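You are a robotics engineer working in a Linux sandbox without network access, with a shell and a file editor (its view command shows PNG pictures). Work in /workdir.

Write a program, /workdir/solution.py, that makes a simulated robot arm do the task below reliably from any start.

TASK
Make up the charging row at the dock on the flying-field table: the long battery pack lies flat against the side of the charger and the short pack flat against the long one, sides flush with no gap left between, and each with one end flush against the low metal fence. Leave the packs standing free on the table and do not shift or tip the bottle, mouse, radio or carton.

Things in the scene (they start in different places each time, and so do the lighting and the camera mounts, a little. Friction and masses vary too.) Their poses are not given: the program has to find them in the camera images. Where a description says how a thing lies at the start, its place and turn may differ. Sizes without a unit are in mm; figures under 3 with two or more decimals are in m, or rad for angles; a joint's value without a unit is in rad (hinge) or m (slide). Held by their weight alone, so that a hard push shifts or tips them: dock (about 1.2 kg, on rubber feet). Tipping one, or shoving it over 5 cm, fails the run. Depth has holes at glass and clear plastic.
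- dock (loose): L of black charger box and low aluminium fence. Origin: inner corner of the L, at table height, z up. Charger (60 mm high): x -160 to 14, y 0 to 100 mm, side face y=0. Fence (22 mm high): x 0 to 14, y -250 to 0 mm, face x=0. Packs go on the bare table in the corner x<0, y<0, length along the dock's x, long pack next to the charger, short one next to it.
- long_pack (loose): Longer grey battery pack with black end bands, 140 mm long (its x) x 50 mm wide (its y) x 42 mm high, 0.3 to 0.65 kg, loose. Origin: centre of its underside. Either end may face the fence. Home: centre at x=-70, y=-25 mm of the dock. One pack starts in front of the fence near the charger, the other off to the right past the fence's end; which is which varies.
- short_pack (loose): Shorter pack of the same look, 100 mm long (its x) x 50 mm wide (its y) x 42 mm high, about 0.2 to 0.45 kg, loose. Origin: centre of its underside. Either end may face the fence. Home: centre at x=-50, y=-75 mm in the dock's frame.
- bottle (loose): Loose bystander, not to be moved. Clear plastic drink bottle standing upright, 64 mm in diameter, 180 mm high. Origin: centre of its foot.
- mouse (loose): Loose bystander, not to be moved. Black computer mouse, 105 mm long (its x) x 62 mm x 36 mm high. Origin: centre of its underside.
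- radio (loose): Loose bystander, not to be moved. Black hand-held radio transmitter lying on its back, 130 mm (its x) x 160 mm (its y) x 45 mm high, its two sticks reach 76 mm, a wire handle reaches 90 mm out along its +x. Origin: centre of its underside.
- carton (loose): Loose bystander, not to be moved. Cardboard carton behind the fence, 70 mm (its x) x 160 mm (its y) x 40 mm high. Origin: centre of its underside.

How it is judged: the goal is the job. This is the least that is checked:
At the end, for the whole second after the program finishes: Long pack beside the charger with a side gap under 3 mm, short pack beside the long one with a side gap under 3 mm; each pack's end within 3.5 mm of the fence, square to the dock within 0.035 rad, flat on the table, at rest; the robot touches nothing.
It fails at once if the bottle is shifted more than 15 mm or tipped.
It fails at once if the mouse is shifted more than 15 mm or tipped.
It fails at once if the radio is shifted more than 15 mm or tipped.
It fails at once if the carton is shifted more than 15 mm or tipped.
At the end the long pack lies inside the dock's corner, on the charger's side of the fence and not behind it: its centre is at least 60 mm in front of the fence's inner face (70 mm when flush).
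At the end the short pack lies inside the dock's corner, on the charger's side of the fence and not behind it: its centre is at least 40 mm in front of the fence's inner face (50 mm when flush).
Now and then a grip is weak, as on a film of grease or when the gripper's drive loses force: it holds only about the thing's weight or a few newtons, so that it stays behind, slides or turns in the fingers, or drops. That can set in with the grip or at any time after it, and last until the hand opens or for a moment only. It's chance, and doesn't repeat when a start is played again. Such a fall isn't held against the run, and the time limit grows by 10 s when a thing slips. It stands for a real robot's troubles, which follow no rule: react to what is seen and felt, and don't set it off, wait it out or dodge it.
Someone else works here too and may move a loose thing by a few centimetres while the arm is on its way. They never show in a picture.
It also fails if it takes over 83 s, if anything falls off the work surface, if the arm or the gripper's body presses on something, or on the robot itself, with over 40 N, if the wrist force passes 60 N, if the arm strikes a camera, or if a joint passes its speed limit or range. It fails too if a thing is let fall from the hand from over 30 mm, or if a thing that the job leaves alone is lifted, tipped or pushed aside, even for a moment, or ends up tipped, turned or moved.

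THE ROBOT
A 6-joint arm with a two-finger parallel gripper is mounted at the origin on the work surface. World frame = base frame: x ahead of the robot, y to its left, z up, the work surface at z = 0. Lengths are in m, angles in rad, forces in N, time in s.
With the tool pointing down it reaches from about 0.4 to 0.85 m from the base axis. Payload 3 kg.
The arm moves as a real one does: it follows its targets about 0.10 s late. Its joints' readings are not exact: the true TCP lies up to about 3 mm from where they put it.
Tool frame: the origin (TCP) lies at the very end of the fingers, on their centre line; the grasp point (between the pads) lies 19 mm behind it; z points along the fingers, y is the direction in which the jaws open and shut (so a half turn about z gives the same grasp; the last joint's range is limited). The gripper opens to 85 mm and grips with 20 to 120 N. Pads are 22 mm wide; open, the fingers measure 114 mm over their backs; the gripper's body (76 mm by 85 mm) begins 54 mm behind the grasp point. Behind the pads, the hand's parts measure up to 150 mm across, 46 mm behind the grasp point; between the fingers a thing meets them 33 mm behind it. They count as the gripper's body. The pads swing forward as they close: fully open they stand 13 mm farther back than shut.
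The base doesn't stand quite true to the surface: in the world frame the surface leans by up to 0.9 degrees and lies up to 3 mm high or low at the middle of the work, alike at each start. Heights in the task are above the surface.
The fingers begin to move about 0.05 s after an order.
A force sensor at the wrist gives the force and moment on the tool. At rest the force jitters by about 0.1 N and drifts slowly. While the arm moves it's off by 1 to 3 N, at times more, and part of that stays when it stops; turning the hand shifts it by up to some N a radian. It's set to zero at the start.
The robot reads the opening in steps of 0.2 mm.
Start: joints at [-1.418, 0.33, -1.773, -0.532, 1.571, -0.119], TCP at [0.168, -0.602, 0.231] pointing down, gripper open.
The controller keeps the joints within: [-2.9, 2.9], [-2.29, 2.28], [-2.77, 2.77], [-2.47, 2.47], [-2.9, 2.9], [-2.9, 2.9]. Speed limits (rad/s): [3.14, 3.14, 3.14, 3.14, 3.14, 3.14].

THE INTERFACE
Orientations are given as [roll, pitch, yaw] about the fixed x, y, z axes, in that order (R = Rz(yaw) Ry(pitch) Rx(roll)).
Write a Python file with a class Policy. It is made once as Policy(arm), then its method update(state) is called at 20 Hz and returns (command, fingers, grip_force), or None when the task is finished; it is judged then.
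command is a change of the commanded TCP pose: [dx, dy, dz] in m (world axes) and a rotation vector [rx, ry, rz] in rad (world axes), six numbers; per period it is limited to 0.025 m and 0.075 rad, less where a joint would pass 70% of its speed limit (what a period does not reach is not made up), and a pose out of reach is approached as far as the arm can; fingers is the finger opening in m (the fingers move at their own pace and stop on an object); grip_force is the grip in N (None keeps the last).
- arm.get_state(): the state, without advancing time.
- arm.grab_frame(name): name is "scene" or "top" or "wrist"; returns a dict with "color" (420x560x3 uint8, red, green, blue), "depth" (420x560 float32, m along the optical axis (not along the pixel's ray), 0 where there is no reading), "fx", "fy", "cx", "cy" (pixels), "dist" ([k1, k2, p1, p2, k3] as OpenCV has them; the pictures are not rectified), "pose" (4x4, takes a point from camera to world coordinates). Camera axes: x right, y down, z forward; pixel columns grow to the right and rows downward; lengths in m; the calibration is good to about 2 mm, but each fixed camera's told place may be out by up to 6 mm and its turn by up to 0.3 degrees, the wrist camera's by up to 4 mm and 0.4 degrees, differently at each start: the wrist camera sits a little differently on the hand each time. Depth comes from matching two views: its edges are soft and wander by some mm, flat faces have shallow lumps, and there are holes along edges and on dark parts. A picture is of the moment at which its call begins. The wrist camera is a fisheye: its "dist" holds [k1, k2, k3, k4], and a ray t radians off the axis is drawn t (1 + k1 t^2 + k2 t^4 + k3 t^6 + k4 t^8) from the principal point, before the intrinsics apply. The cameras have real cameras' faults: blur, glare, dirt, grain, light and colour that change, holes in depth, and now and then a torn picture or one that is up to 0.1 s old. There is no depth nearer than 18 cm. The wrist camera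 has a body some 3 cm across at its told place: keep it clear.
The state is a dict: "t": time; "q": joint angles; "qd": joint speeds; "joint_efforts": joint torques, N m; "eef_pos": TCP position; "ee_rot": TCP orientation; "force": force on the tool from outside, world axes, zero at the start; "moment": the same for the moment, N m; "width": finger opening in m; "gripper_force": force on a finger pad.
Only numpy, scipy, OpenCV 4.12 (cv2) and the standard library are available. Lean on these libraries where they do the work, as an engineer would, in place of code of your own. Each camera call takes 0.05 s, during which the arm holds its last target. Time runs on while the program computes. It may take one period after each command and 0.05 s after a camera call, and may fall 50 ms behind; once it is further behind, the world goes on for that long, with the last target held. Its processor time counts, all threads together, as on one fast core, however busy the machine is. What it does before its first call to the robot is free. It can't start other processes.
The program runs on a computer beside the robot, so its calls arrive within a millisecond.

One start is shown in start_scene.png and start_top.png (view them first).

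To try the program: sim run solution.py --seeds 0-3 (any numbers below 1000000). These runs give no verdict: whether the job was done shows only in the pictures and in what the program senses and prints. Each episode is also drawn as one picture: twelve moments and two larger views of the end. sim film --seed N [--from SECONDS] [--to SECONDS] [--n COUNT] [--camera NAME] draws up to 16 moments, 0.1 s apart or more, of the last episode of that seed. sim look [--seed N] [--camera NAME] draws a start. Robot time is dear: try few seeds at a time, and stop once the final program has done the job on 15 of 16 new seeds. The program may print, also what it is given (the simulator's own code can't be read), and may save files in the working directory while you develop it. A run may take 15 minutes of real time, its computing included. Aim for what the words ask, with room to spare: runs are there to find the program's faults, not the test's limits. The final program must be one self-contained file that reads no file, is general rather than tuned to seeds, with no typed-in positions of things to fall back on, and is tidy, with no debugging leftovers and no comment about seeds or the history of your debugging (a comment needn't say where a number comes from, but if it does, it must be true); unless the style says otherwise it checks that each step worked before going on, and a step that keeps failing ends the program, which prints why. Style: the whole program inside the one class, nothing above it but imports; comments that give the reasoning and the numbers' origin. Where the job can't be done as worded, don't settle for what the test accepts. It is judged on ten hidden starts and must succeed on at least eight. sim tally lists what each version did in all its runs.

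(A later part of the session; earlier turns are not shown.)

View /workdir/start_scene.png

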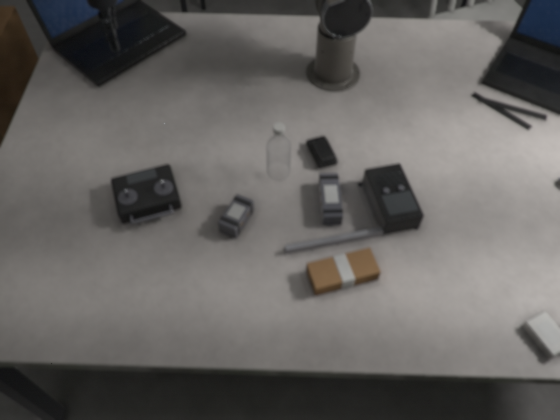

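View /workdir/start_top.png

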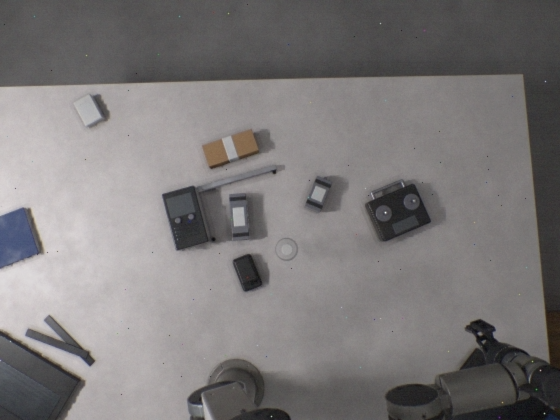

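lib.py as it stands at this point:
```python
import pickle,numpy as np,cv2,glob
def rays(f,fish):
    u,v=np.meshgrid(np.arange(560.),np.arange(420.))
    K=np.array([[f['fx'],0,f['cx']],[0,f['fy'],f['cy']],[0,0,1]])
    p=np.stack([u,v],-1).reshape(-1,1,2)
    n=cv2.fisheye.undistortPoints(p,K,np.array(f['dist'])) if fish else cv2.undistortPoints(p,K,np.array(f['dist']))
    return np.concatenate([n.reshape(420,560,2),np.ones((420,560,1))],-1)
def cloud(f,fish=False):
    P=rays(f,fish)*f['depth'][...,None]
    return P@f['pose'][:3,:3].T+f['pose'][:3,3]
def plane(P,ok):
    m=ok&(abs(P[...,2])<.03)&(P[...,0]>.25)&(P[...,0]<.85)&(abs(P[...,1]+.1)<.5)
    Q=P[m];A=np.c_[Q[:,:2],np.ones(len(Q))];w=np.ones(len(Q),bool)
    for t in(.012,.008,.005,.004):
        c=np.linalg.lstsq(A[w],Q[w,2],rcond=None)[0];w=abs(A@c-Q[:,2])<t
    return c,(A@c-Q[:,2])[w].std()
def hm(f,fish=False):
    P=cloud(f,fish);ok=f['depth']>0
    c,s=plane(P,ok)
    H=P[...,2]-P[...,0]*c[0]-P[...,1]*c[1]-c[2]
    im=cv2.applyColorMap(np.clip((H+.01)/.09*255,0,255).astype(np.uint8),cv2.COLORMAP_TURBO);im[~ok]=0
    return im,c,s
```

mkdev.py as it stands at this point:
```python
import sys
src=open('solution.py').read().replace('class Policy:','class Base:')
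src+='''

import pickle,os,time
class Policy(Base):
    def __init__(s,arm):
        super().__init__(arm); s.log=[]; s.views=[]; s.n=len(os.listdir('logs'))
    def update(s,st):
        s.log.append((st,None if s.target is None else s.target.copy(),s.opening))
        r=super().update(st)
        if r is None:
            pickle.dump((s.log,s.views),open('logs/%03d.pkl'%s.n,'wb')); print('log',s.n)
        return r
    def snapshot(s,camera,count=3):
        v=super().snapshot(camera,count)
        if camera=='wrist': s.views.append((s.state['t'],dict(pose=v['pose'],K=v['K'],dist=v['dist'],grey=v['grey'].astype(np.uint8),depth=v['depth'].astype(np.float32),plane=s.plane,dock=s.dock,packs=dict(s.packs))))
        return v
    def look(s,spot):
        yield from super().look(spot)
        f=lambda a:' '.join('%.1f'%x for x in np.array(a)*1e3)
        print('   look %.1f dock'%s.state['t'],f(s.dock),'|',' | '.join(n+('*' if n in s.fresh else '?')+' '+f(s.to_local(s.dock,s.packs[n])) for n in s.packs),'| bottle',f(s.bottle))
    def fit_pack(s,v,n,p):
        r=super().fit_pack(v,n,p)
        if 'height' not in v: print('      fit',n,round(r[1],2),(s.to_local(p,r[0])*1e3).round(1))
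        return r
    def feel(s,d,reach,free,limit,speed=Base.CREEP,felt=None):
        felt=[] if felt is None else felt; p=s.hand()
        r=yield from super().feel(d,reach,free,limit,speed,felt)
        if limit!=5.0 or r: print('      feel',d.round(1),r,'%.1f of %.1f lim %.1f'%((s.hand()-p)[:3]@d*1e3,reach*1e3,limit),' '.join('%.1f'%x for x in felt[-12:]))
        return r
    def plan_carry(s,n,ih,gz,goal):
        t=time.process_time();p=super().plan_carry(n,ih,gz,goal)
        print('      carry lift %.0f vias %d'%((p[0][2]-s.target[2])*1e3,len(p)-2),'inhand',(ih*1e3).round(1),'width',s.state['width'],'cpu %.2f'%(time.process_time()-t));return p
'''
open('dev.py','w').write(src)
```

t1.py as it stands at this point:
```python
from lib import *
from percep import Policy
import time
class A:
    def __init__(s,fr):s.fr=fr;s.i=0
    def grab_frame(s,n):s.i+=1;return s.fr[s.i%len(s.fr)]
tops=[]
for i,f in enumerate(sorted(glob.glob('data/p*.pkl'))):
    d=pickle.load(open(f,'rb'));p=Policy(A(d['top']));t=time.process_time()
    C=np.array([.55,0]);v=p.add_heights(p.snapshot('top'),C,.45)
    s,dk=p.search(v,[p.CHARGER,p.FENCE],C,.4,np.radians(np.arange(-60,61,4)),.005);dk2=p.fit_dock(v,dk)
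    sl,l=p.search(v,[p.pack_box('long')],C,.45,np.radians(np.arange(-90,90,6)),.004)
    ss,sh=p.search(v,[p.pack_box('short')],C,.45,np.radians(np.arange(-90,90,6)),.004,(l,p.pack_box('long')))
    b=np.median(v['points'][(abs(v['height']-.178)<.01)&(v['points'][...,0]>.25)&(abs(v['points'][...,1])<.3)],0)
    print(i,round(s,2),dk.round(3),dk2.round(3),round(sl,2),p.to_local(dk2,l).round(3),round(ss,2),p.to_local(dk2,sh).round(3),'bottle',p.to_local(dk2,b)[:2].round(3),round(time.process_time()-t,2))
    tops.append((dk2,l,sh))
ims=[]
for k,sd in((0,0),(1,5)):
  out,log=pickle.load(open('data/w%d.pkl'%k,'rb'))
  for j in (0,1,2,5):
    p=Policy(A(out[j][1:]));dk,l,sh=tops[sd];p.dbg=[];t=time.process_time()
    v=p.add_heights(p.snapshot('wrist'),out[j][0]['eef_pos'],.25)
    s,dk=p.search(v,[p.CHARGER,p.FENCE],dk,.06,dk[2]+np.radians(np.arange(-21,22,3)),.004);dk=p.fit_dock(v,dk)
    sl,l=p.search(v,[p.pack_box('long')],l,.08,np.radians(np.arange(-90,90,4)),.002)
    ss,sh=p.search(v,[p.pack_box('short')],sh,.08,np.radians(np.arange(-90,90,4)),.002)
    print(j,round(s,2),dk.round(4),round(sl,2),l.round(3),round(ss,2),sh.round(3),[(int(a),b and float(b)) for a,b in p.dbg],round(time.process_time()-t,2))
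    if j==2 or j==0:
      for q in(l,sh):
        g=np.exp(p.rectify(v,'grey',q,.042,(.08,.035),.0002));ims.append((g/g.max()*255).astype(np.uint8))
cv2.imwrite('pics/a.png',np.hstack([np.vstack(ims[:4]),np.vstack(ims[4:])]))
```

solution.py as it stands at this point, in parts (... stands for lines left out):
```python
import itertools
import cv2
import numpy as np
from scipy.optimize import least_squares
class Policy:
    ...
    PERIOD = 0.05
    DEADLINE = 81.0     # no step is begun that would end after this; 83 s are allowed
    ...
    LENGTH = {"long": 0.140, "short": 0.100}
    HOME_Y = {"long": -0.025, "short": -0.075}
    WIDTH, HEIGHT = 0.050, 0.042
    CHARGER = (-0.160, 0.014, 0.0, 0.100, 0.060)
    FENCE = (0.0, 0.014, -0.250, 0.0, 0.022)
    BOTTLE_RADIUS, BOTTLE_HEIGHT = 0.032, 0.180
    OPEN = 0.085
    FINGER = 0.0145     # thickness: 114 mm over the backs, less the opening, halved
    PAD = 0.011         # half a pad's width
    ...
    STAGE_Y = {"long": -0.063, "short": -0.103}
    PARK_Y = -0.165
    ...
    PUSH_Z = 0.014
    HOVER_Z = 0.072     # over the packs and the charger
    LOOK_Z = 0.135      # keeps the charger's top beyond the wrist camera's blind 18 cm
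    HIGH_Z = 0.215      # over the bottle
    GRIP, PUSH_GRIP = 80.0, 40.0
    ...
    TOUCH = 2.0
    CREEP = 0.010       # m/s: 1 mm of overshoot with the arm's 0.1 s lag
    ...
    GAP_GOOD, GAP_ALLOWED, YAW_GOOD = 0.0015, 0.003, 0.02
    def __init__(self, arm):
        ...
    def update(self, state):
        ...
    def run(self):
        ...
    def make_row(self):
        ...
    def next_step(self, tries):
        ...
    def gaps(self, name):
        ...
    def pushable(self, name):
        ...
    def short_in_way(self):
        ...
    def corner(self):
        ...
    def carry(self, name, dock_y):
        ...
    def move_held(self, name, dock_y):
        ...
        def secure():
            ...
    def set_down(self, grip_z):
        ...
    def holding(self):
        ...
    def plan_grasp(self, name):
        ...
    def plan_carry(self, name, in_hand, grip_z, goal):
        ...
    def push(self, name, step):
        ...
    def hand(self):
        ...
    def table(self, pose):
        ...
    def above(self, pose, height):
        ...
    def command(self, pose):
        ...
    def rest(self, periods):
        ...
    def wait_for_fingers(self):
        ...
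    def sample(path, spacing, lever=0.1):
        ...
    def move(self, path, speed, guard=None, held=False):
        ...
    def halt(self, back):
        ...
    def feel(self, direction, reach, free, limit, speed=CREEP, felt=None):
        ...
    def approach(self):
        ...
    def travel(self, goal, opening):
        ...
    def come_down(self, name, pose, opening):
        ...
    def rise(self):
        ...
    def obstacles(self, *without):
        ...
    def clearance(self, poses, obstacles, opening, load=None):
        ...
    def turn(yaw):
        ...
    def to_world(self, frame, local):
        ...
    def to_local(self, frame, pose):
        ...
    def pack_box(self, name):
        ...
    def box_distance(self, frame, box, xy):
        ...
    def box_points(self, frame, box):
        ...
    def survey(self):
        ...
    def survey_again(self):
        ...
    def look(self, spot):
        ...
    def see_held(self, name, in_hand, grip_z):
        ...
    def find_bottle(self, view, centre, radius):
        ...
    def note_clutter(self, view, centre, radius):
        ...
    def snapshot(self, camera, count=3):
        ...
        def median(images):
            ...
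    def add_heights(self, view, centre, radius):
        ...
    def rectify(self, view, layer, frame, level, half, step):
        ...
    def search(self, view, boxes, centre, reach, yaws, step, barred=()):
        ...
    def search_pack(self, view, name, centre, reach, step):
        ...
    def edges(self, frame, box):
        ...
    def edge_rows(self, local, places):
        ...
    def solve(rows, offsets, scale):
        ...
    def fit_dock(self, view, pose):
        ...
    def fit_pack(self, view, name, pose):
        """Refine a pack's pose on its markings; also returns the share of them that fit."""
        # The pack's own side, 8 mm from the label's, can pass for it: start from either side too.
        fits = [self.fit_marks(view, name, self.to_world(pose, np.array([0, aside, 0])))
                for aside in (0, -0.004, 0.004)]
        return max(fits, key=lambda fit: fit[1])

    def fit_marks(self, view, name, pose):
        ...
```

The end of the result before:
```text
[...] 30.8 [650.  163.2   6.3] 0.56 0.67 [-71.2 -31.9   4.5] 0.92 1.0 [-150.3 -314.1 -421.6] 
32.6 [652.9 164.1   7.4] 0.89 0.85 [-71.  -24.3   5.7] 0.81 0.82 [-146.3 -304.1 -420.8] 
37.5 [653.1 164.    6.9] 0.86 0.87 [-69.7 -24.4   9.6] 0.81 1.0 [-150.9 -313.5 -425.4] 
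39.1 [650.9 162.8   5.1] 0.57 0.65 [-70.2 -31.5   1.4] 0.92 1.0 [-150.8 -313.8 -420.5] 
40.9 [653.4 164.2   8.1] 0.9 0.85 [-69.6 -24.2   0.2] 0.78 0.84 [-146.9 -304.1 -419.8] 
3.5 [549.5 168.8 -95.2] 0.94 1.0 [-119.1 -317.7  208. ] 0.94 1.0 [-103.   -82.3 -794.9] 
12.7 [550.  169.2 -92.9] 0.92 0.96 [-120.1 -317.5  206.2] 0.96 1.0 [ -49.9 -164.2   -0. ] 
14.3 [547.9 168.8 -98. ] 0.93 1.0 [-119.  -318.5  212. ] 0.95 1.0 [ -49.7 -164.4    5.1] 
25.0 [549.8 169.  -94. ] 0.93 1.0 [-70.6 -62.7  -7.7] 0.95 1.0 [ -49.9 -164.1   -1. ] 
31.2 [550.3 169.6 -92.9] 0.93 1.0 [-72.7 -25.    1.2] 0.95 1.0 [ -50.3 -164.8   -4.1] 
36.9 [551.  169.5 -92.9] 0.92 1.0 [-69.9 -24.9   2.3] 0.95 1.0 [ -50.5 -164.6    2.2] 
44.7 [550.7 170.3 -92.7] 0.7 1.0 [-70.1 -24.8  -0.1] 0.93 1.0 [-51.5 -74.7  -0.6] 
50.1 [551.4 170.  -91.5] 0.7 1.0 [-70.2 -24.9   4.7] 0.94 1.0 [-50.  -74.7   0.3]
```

```bash
cd /workdir; cat > e1.py <<'E'
exec(open('ed.py').read())
rep('''start from either side too.
''','''start from either side too,
        # and of fits that are about as good take the nearest.
''')
rep("key=lambda fit: fit[1])","key=lambda fit: fit[1] - 15 * abs(self.to_local(pose, fit[0])[1]))")
open('solution.py','w').write(s)
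E
python3 e1.py; python3 mkdev.py; sim run dev.py --seeds 1-5 | cut -c1-170
```

```text
seed 1: ran (41.63 s, 1.08 s of it while the program computed)
  peaks (forces smoothed over 0.04 s; joint_speed as a share of its limit): {'wrist_N': 13.96, 'joint_speed': 0.27}
  printed:
       look 4.1 dock 660.0 266.2 278.9 | long? -119.2 -368.8 -87.0 | short* -112.4 -97.5 58.8 | bottle 489.2 9.0
      4.1 s: park short
          fit short 0.96 [-0.5 -0.7  7.8]
          fit short 0.84 [-0.4  0.8 14.9]
          carry lift 14 vias 1 inhand [-10.8   1.1  14.9] width 0.048608 cpu 0.03
          fit short 0.86 [-0.3  0.  13.4]
          fit short 0.74 [ 0.3 -0.1 15.1]
          feel [1.  0.3 0. ] True 11.4 of 22.0 lim 2.0 0.1 0.4 -0.0 -0.1 0.2 0.0 -0.0 -0.2 -0.2 0.1 0.1 2.3
          feel [ 0.  0. -1.] True 8.0 of 16.1 lim 2.0 -0.3 0.8 0.7 0.3 0.4 0.2 0.4 0.3 -0.2 -0.0 0.1 8.7
       look 13.1 dock 660.4 266.3 280.3 | long? -120.1 -368.8 -88.4 | short* -50.4 -163.2 19.3 | bottle 490.7 9.9
     13.1 s: stage long
       look 14.9 dock 660.4 266.3 280.3 | long* -124.4 -368.8 -85.0 | short? -50.4 -163.2 19.3 | bottle 489.5 9.6
          fit long 1.0 [-0.2 -0.5  1.1]
          fit long 0.69 [-0.1  1.1 17. ]
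          carry lift 73 vias 0 inhand [-20.1   1.1  17. ] width 0.048608 cpu 0.21
          fit long 0.69 [ 0.6 -0.6 17.3]
          fit long 0.69 [-0.1 -0.1 17.3]
          feel [1.  0.3 0. ] True 11.9 of 22.0 lim 2.0 0.3 0.2 0.1 0.4 0.3 -0.1 0.1 -0.2 -0.3 -0.3 0.1 3.2
          feel [ 0.  0. -1.] True 11.0 of 16.1 lim 2.0 -0.2 -0.1 -0.1 -0.3 -0.3 -0.4 -0.3 -0.1 0.1 0.1 1.7 12.1
       look 26.4 dock 661.0 266.3 282.7 | long* -71.0 -61.4 10.4 | short* -51.6 -163.3 13.8 | bottle 489.4 10.4
     26.4 s: side push long
          fit long 0.89 [-0.8 -0.5  2.2]
          feel [-0.2  1.   0. ] False 33.2 of 36.5 lim 9.0 2.7 0.4 0.8 1.2 1.2 0.7 1.1 0.9 1.1 1.3 1.2 1.3
          feel [-0.2  1.   0. ] True 11.1 of 17.0 lim 3.7 1.2 1.4 1.3 1.2 1.1 1.1 1.1 1.0 0.9 1.1 1.1 5.1
       look 32.5 dock 660.7 267.4 283.5 | long* -70.0 -25.5 1.3 | short* -51.8 -163.9 10.8 | bottle 490.5 10.1
     32.5 s: side push short
          fit short 1.0 [-2.6 -1.1 -1.5]
          feel [-0.2  1.   0. ] False 85.3 of 89.1 lim 9.0 0.5 0.6 1.0 0.7 0.7 0.5 0.9 0.6 0.4 0.1 0.5 0.7
          feel [-0.2  1.   0. ] True 9.9 of 17.0 lim 3.0 0.6 0.5 0.7 0.8 0.7 0.5 0.4 0.7 0.5 0.7 0.9 6.2
       look 40.3 dock 660.5 268.1 284.1 | long* -70.0 -25.5 -1.3 | short* -50.2 -75.4 4.6 | bottle 489.4 10.0
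    long pack: side gap 0.5 mm, end gap 0.0 mm, -0.001 rad
    short pack: side gap 0.2 mm, end gap 0.3 mm, 0.005 rad
    row made at 40.3 s
    log 2
seed 2: ran (53.41 s, 1.26 s of it while the program computed)
  peaks (forces smoothed over 0.04 s; joint_speed as a share of its limit): {'wrist_N': 12.88, 'joint_speed': 0.44}
  printed:
       look 4.0 dock 661.0 203.2 -68.9 | long? -132.6 -331.5 -384.9 | short* -107.3 -88.8 -559.2 | bottle 424.1 19.4
      4.0 s: park short
          fit short 1.0 [-1.8  1.9 -1.7]
          fit short 1.0 [-1.3 -1.6 -3.5]
          carry lift 14 vias 1 inhand [-1.9 -1.8 -3.5] width 0.048804 cpu 0.01
          fit short 1.0 [-0.5 -0.6 -0.1]
          fit short 1.0 [ 0.3  0.  -0.4]
          feel [ 1.  -0.1  0. ] True 11.9 of 22.0 lim 2.0 0.2 0.4 0.2 0.0 0.2 0.4 0.4 0.4 0.4 0.4 0.3 3.3
          feel [ 0.  0. -1.] True 8.0 of 16.1 lim 2.0 -0.7 -0.5 -0.4 -0.4 -0.3 -0.5 -0.2 -0.5 -0.3 -0.3 -0.2 9.3
       look 13.2 dock 661.3 203.6 -67.4 | long? -133.3 -331.7 -386.4 | short* -50.1 -164.1 1.1 | bottle 424.2 21.0
     13.2 s: stage long
       look 14.9 dock 661.3 203.6 -67.4 | long* -139.9 -334.5 -402.4 | short? -50.1 -164.1 1.1 | bottle 424.0 20.3
          fit long 1.0 [-1.5  1.3  3.2]
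          fit long 0.72 [-0.9 -1.7  1.5]
          carry lift 56 vias 1 inhand [-1.4 -1.8  1.5] width 0.048608 cpu 0.12
          fit long 0.7 [-0.2 -0.1  2.9]
          fit long 0.74 [0.2 0.  0.9]
          feel [ 1.  -0.1  0. ] True 12.4 of 22.0 lim 2.0 -0.5 -0.3 -0.3 -0.5 -0.3 -0.2 -0.3 -0.2 -0.2 -0.1 -0.2 4.4
          feel [ 0.  0. -1.] True 9.8 of 16.0 lim 2.0 0.0 0.0 0.1 0.1 0.1 -0.1 0.2 0.2 0.2 0.2 0.3 11.3
       look 25.9 dock 662.4 203.3 -65.5 | long* -71.4 -61.7 -4.5 | short* -51.5 -163.9 -3.1 | bottle 424.2 20.6
     25.9 s: side push long
          fit long 0.93 [-0.5 -0.5  5.6]
          feel [0.1 1.  0. ] False 33.6 of 36.8 lim 9.0 0.3 0.6 0.9 1.2 1.0 1.1 1.1 1.7 1.7 1.8 2.0 2.1
          feel [0.1 1.  0. ] True 13.4 of 17.0 lim 4.3 1.6 1.6 1.8 1.8 2.0 1.8 1.7 1.4 1.5 1.3 1.3 5.9
       look 32.4 dock 662.5 203.6 -66.0 | long* -71.9 -25.8 1.8 | short* -51.5 -164.3 -1.0 | bottle 424.1 20.4
     32.4 s: end push long
          fit long 0.98 [ 0.7  0.4 -2.6]
          feel [ 1.  -0.1  0. ] True 17.5 of 18.9 lim 4.3 -0.4 -0.5 -0.4 -0.3 -0.3 0.2 0.0 1.0 1.1 1.5 1.3 8.4
       look 38.4 dock 663.4 203.8 -64.4 | long* -70.2 -25.9 -8.8 | short* -52.3 -164.6 -5.4 | bottle 424.4 20.8
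     38.4 s: side push long
          fit long 0.91 [-0.3 -0.7  7.7]
          feel [0.1 1.  0. ] True 11.2 of 18.0 lim 4.3 0.4 0.2 0.6 0.3 0.2 0.4 0.1 0.1 0.3 0.3 0.1 5.9
       look 44.0 dock 663.1 203.7 -65.1 | long* -70.2 -25.7 2.5 | short* -52.2 -164.5 -2.3 | bottle 424.3 20.4
     44.0 s: side push short
          fit short 1.0 [-2.  -0.2  0.4]
          feel [0.1 1.  0. ] False 86.2 of 89.5 lim 9.0 1.0 0.8 0.8 0.9 0.9 0.5 0.3 0.2 0.3 0.7 0.6 0.2
          feel [0.1 1.  0. ] True 12.9 of 17.0 lim 3.0 0.7 0.9 0.6 0.5 0.3 0.3 0.3 0.4 0.3 0.5 2.8 6.4
       look 52.1 dock 663.1 204.3 -65.4 | long* -70.1 -25.8 2.0 | short* -50.6 -75.9 3.7 | bottle 424.0 20.3
    long pack: side gap 1.0 mm, end gap 0.2 mm, 0.002 rad
    short pack: side gap 0.2 mm, end gap 0.7 mm, 0.004 rad
    row made at 52.1 s
    log 2
seed 3: ran (41.41 s, 1.01 s of it while the program computed)
  peaks (forces smoothed over 0.04 s; joint_speed as a share of its limit): {'wrist_N': 11.08, 'joint_speed': 0.28}
  printed:
       look 4.0 dock 650.3 216.1 129.5 | long? -111.6 -370.8 -373.8 | short* -116.6 -97.5 26.2 | bottle 442.4 -6.6
      4.0 s: park short
          fit short 1.0 [ 0.  -0.6  4. ]
          fit short 1.0 [ 0.3 -1.8  0.2]
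          carry lift 14 vias 0 inhand [-0.1 -1.5  0.2] width 0.048608 cpu 0.00
          fit short 0.96 [-0.2 -0.  -1.4]
          fit short 0.92 [ 0.3 -0.1  2.7]
          feel [1.  0.1 0. ] True 12.0 of 22.0 lim 2.0 0.0 0.1 0.3 0.3 0.4 0.4 0.3 0.2 0.1 0.4 0.2 2.0
          feel [ 0.  0. -1.] True 7.8 of 16.1 lim 2.0 -0.2 -0.0 0.0 -0.3 -0.3 -0.5 0.1 0.1 -0.2 -0.4 -0.3 9.0
       look 12.8 dock 650.9 216.5 131.4 | long? -113.0 -370.9 -375.8 | short* -50.1 -163.4 -1.0 | bottle 441.9 -6.0
     12.8 s: stage long
       look 14.7 dock 650.9 216.5 131.4 | long* -111.9 -364.7 -307.1 | short? -50.1 -163.4 -1.0 | bottle 441.9 -6.2
          fit long 1.0 [-0.6 -0.3  0.5]
          fit long 0.81 [-0.1 -1.5  1.4]
          carry lift 56 vias 0 inhand [-0.1 -1.4  1.4] width 0.048608 cpu 0.12
          fit long 0.8 [-0.1 -0.  -2.7]
          fit long 0.76 [ 0.2 -0.1  0.4]
          feel [1.  0.1 0. ] True 12.6 of 22.0 lim 2.0 0.3 0.3 0.3 0.1 0.4 0.3 0.5 0.4 0.3 0.3 0.5 4.3
          feel [ 0.  0. -1.] True 11.5 of 16.1 lim 2.0 0.4 0.3 0.3 0.2 -0.3 -0.6 -0.5 -0.7 -0.6 -0.5 -0.4 2.2
       look 25.7 dock 651.5 216.4 132.6 | long* -70.8 -61.1 -1.8 | short* -50.8 -163.4 0.1 | bottle 441.6 -6.1
     25.7 s: side push long
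          fit long 0.85 [-0.7 -0.7  6.1]
          feel [-0.1  1.   0. ] False 32.7 of 36.1 lim 9.0 3.2 0.6 0.7 0.6 0.5 0.6 0.5 0.8 1.2 1.3 1.1 1.2
          feel [-0.1  1.   0. ] True 13.1 of 17.0 lim 3.7 0.9 1.1 0.9 1.0 0.9 1.0 1.1 1.4 1.1 1.0 1.7 5.6
       look 32.1 dock 651.4 217.3 132.9 | long* -70.8 -25.6 -3.7 | short* -50.9 -164.2 -0.9 | bottle 442.1 -5.8
     32.1 s: side push short
          fit short 1.0 [-2.8 -0.7 -0.9]
          feel [-0.1  1.   0. ] False 85.7 of 89.2 lim 9.0 0.8 0.9 0.6 0.6 0.6 0.1 0.8 0.5 0.6 0.8 0.6 0.8
          feel [-0.1  1.   0. ] True 12.0 of 17.0 lim 3.1 0.7 0.4 0.7 0.7 0.8 0.9 0.7 0.6 0.9 0.6 2.5 5.4
       look 40.1 dock 651.2 218.3 134.1 | long* -71.0 -25.7 0.3 | short* -49.9 -75.9 2.8 | bottle 441.4 -7.2
    long pack: side gap 0.7 mm, end gap 1.0 mm, 0.000 rad
    short pack: side gap 0.4 mm, end gap -0.0 mm, 0.003 rad
    row made at 40.1 s
    log 2
seed 4: ran (41.27 s, 1.02 s of it while the program computed)
  peaks (forces smoothed over 0.04 s; joint_speed as a share of its limit): {'wrist_N': 11.3, 'joint_speed': 0.28}
  printed:
       look 3.7 dock 649.7 78.3 -66.6 | long? -98.3 -340.9 -294.5 | short* -107.0 -99.0 -32.9 | bottle 404.3 -84.6
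      3.7 s: park short
          fit short 1.0 [-0.3 -0.9 -4.3]
          fit short 0.66 [ 0.1 -1.6  1.7]
          carry lift 36 vias 1 inhand [-20.6  -1.3   1.7] width 0.048804 cpu 0.06
          fit short 0.66 [-0.5  0.1  0.8]
          fit short 0.66 [0.1 0.  1.9]
          feel [ 1.  -0.1  0. ] True 11.5 of 22.0 lim 2.0 -0.1 -0.1 0.0 -0.2 -0.3 -0.0 -0.2 -0.4 -0.2 -0.1 -0.5 2.3
          feel [ 0.  0. -1.] True 7.8 of 16.1 lim 2.0 -0.1 0.2 0.4 0.2 0.3 0.2 0.2 -0.0 -0.1 -0.0 0.2 12.2
       look 13.0 dock 650.4 78.1 -65.9 | long? -99.2 -340.6 -295.2 | short* -50.1 -162.2 -2.3 | bottle 404.3 -84.6
     13.0 s: stage long
       look 14.8 dock 650.4 78.1 -65.9 | long* -103.1 -340.8 -292.8 | short? -50.1 -162.2 -2.3 | bottle 404.3 -84.5
          fit long 1.0 [-0.6 -0.5 -1.3]
          fit long 0.69 [-0.1 -1.4  0.9]
          carry lift 56 vias 0 inhand [-10.4  -1.3   0.9] width 0.048804 cpu 0.13
          fit long 0.69 [-0.6  0.2 -1. ]
          fit long 0.67 [ 0.2 -0.1 -3.2]
          feel [ 1.  -0.1  0. ] True 12.7 of 22.0 lim 2.0 0.1 -0.1 -0.4 -0.3 -0.1 -0.3 -0.4 -0.5 -0.3 -0.8 -0.3 4.8
          feel [ 0.  0. -1.] True 10.8 of 16.1 lim 2.0 -0.7 -0.5 -0.4 -0.6 -0.8 -0.8 -0.7 -0.7 -0.9 -1.2 -1.0 3.2
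       look 25.7 dock 650.5 77.7 -65.8 | long* -70.6 -60.8 -4.6 | short* -50.2 -162.2 -4.8 | bottle 404.3 -84.6
     25.7 s: side push long
          fit long 0.81 [-0.5 -0.7  9.4]
          feel [0.1 1.  0. ] False 32.5 of 35.9 lim 9.0 -0.3 0.3 0.6 1.1 0.9 1.4 0.9 0.3 1.3 1.1 0.8 0.8
          feel [0.1 1.  0. ] True 13.3 of 17.0 lim 3.3 1.0 1.2 1.4 1.0 1.4 1.5 1.4 1.3 1.5 1.6 2.1 3.5
       look 32.0 dock 650.5 78.9 -65.0 | long* -70.4 -25.6 3.2 | short* -50.3 -163.1 -3.6 | bottle 404.3 -84.5
     32.0 s: side push short
          fit short 0.94 [-2.9 -1.1  1.8]
          feel [0.1 1.  0. ] False 84.9 of 88.2 lim 9.0 0.6 0.7 0.7 0.7 0.6 0.6 0.6 0.8 0.6 0.6 0.8 0.6
          feel [0.1 1.  0. ] True 11.7 of 17.0 lim 3.1 0.7 0.7 0.3 0.3 0.7 0.5 0.6 0.3 0.6 1.2 2.7 6.4
       look 40.0 dock 650.3 79.7 -64.3 | long* -70.4 -25.8 -5.1 | short* -50.6 -75.8 2.1 | bottle 404.3 -84.5
    long pack: side gap 1.1 mm, end gap 0.5 mm, -0.005 rad
    short pack: side gap 0.3 mm, end gap 0.6 mm, 0.002 rad
    row made at 40.0 s
    log 2
seed 5: ran (38.93 s, 0.82 s of it while the program computed)
  peaks (forces smoothed over 0.04 s; joint_speed as a share of its limit): {'wrist_N': 13.97, 'joint_speed': 0.32}
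  printed:
       look 3.9 dock 651.9 163.5 6.5 | long* -116.1 -97.8 -407.2 | short? -154.6 -311.8 -460.3 | bottle 425.0 -19.3
      3.9 s: stage long
          fit long 1.0 [-0.7 -1.4 -2.7]
          fit long 0.81 [-0.3 -2.1  1.4]
          carry lift 14 vias 0 inhand [ 9.4 -2.1  1.4] width 0.048608 cpu 0.00
          fit long 0.85 [-0.2  0.   3.4]
          fit long 0.83 [0.5 0.6 0.4]
          feel [1. 0. 0.] True 14.3 of 22.0 lim 2.0 -0.2 -0.1 -0.1 -0.3 -0.2 0.1 -0.0 -0.0 -0.1 -0.3 -0.3 3.3
          feel [ 0.  0. -1.] True 8.7 of 16.1 lim 2.0 0.4 0.3 0.3 0.3 0.1 -0.2 -0.4 -0.2 -0.2 -0.1 0.7 12.4
       look 12.8 dock 652.7 163.5 7.3 | long* -69.6 -61.7 1.2 | short? -155.6 -311.6 -461.1 | bottle 425.0 -19.3
     12.8 s: side push long
          fit long 0.8 [-0.3 -0.9  3.3]
          feel [0. 1. 0.] False 33.4 of 36.7 lim 9.0 -0.4 0.6 0.8 1.1 1.0 1.1 0.8 1.0 0.9 0.9 0.9 1.2
          feel [0. 1. 0.] True 15.2 of 17.0 lim 3.4 1.0 1.0 0.7 0.7 0.9 1.0 0.9 0.7 0.6 0.7 1.1 5.4
       look 19.4 dock 652.7 164.0 8.1 | long* -69.8 -24.6 3.1 | short? -155.9 -312.0 -461.9 | bottle 425.0 -19.3
     19.4 s: stage short
       look 21.0 dock 652.7 164.0 8.1 | long? -72.4 -32.6 -7.2 | short* -153.7 -314.4 -425.0 | bottle 425.0 -19.1
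          fit short 1.0 [-0.5 -2.   4.7]
          fit short 0.6 [ 0.  -2.5 -1.2]
          carry lift 13 vias 0 inhand [-29.6  -2.1  -1.2] width 0.048608 cpu 0.00
          fit short 0.66 [-0.2  0.1 -6. ]
          fit short 0.64 [ 0.3 -0.1  4. ]
          feel [1. 0. 0.] True 14.5 of 22.0 lim 2.0 0.2 0.1 0.0 0.2 0.3 0.2 0.3 0.4 0.2 0.2 0.2 3.3
          feel [ 0.  0. -1.] True 10.3 of 16.0 lim 2.0 0.8 0.5 0.6 0.5 0.5 0.2 -0.0 -0.0 -0.1 -0.3 0.7 5.9
       look 31.2 dock 653.2 164.1 9.5 | long* -70.3 -24.4 4.0 | short* -49.8 -100.8 9.3 | bottle 424.8 -19.5
     31.2 s: side push short
          fit short 0.94 [-0.6 -1.6 -3.9]
          feel [0. 1. 0.] False 21.8 of 25.9 lim 9.0 0.1 -0.0 0.7 0.5 0.1 -0.0 -0.5 -0.7 0.3 0.5 0.0 0.3
          feel [0. 1. 0.] True 15.8 of 17.0 lim 3.0 0.5 0.6 0.6 0.5 0.5 0.5 0.6 0.4 0.3 0.3 2.4 4.7
       look 37.6 dock 653.3 165.1 11.1 | long* -70.5 -24.5 4.8 | short* -50.1 -74.2 7.3 | bottle 425.0 -19.3
    long pack: side gap -0.2 mm, end gap 0.6 mm, 0.005 rad
    short pack: side gap -0.0 mm, end gap 0.3 mm, 0.007 rad
    row made at 37.6 s
    log 3
seed 1 drawn, picture: /workdir/pics/film_17_1.png
seed 2 drawn, picture: /workdir/pics/film_17_2.png
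seed 3 drawn, picture: /workdir/pics/film_17_3.png
seed 4 drawn, picture: /workdir/pics/film_17_4.png
seed 5 drawn, picture: /workdir/pics/film_17_5.png
5 run
```

```bash
cd /workdir; sed -i "s/s.n=len(os.listdir('logs'))/s.n=int(time.time()*1e3)%100000*10+os.getpid()%10/" mkdev.py; cat > t4.py <<'E'
from lib import *
from solution import Policy
import sys
p=Policy(None);ims=[]
log,vs=pickle.load(open('logs/%03d.pkl'%int(sys.argv[1]),'rb'))
vs=[x for x in vs if x[1]['pose'][2,3]>.26]
for (t,v),(_,nx) in zip(vs[:4],vs[1:]):
    v.update(camera='wrist',lens=cv2.fisheye,grey=v['grey'].astype(np.float32));p.add_heights(v,v['pose'][:2,3],.25)
    p.dock=nx['dock'];p.packs={};p.packs=dict(v['packs']);c=v['pose'][:2,3]-[.08,0];p.note_clutter(v,c,.25)
    im=np.zeros((700,800,3),np.uint8);f=lambda q:(int(400-(q[1]-0)*1000),int(700-(q[0]-.2)*1000))
    for b in [(p.dock,p.CHARGER),(p.dock,p.FENCE)]+[(q,p.pack_box(n)) for n,q in p.packs.items()]:
        for q in p.box_points(*b):cv2.circle(im,f(q),1,(0,255,0),-1)
    for q in p.clutter['wrist']:cv2.circle(im,f(q),2,(0,int(q[2]*2800),255),-1)
    ims.append(im)
cv2.imwrite('pics/a.png',np.vstack([np.hstack(ims[:2]),np.hstack(ims[2:4])]))
E
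python3 t4.py 3
```

View /workdir/pics/a.png

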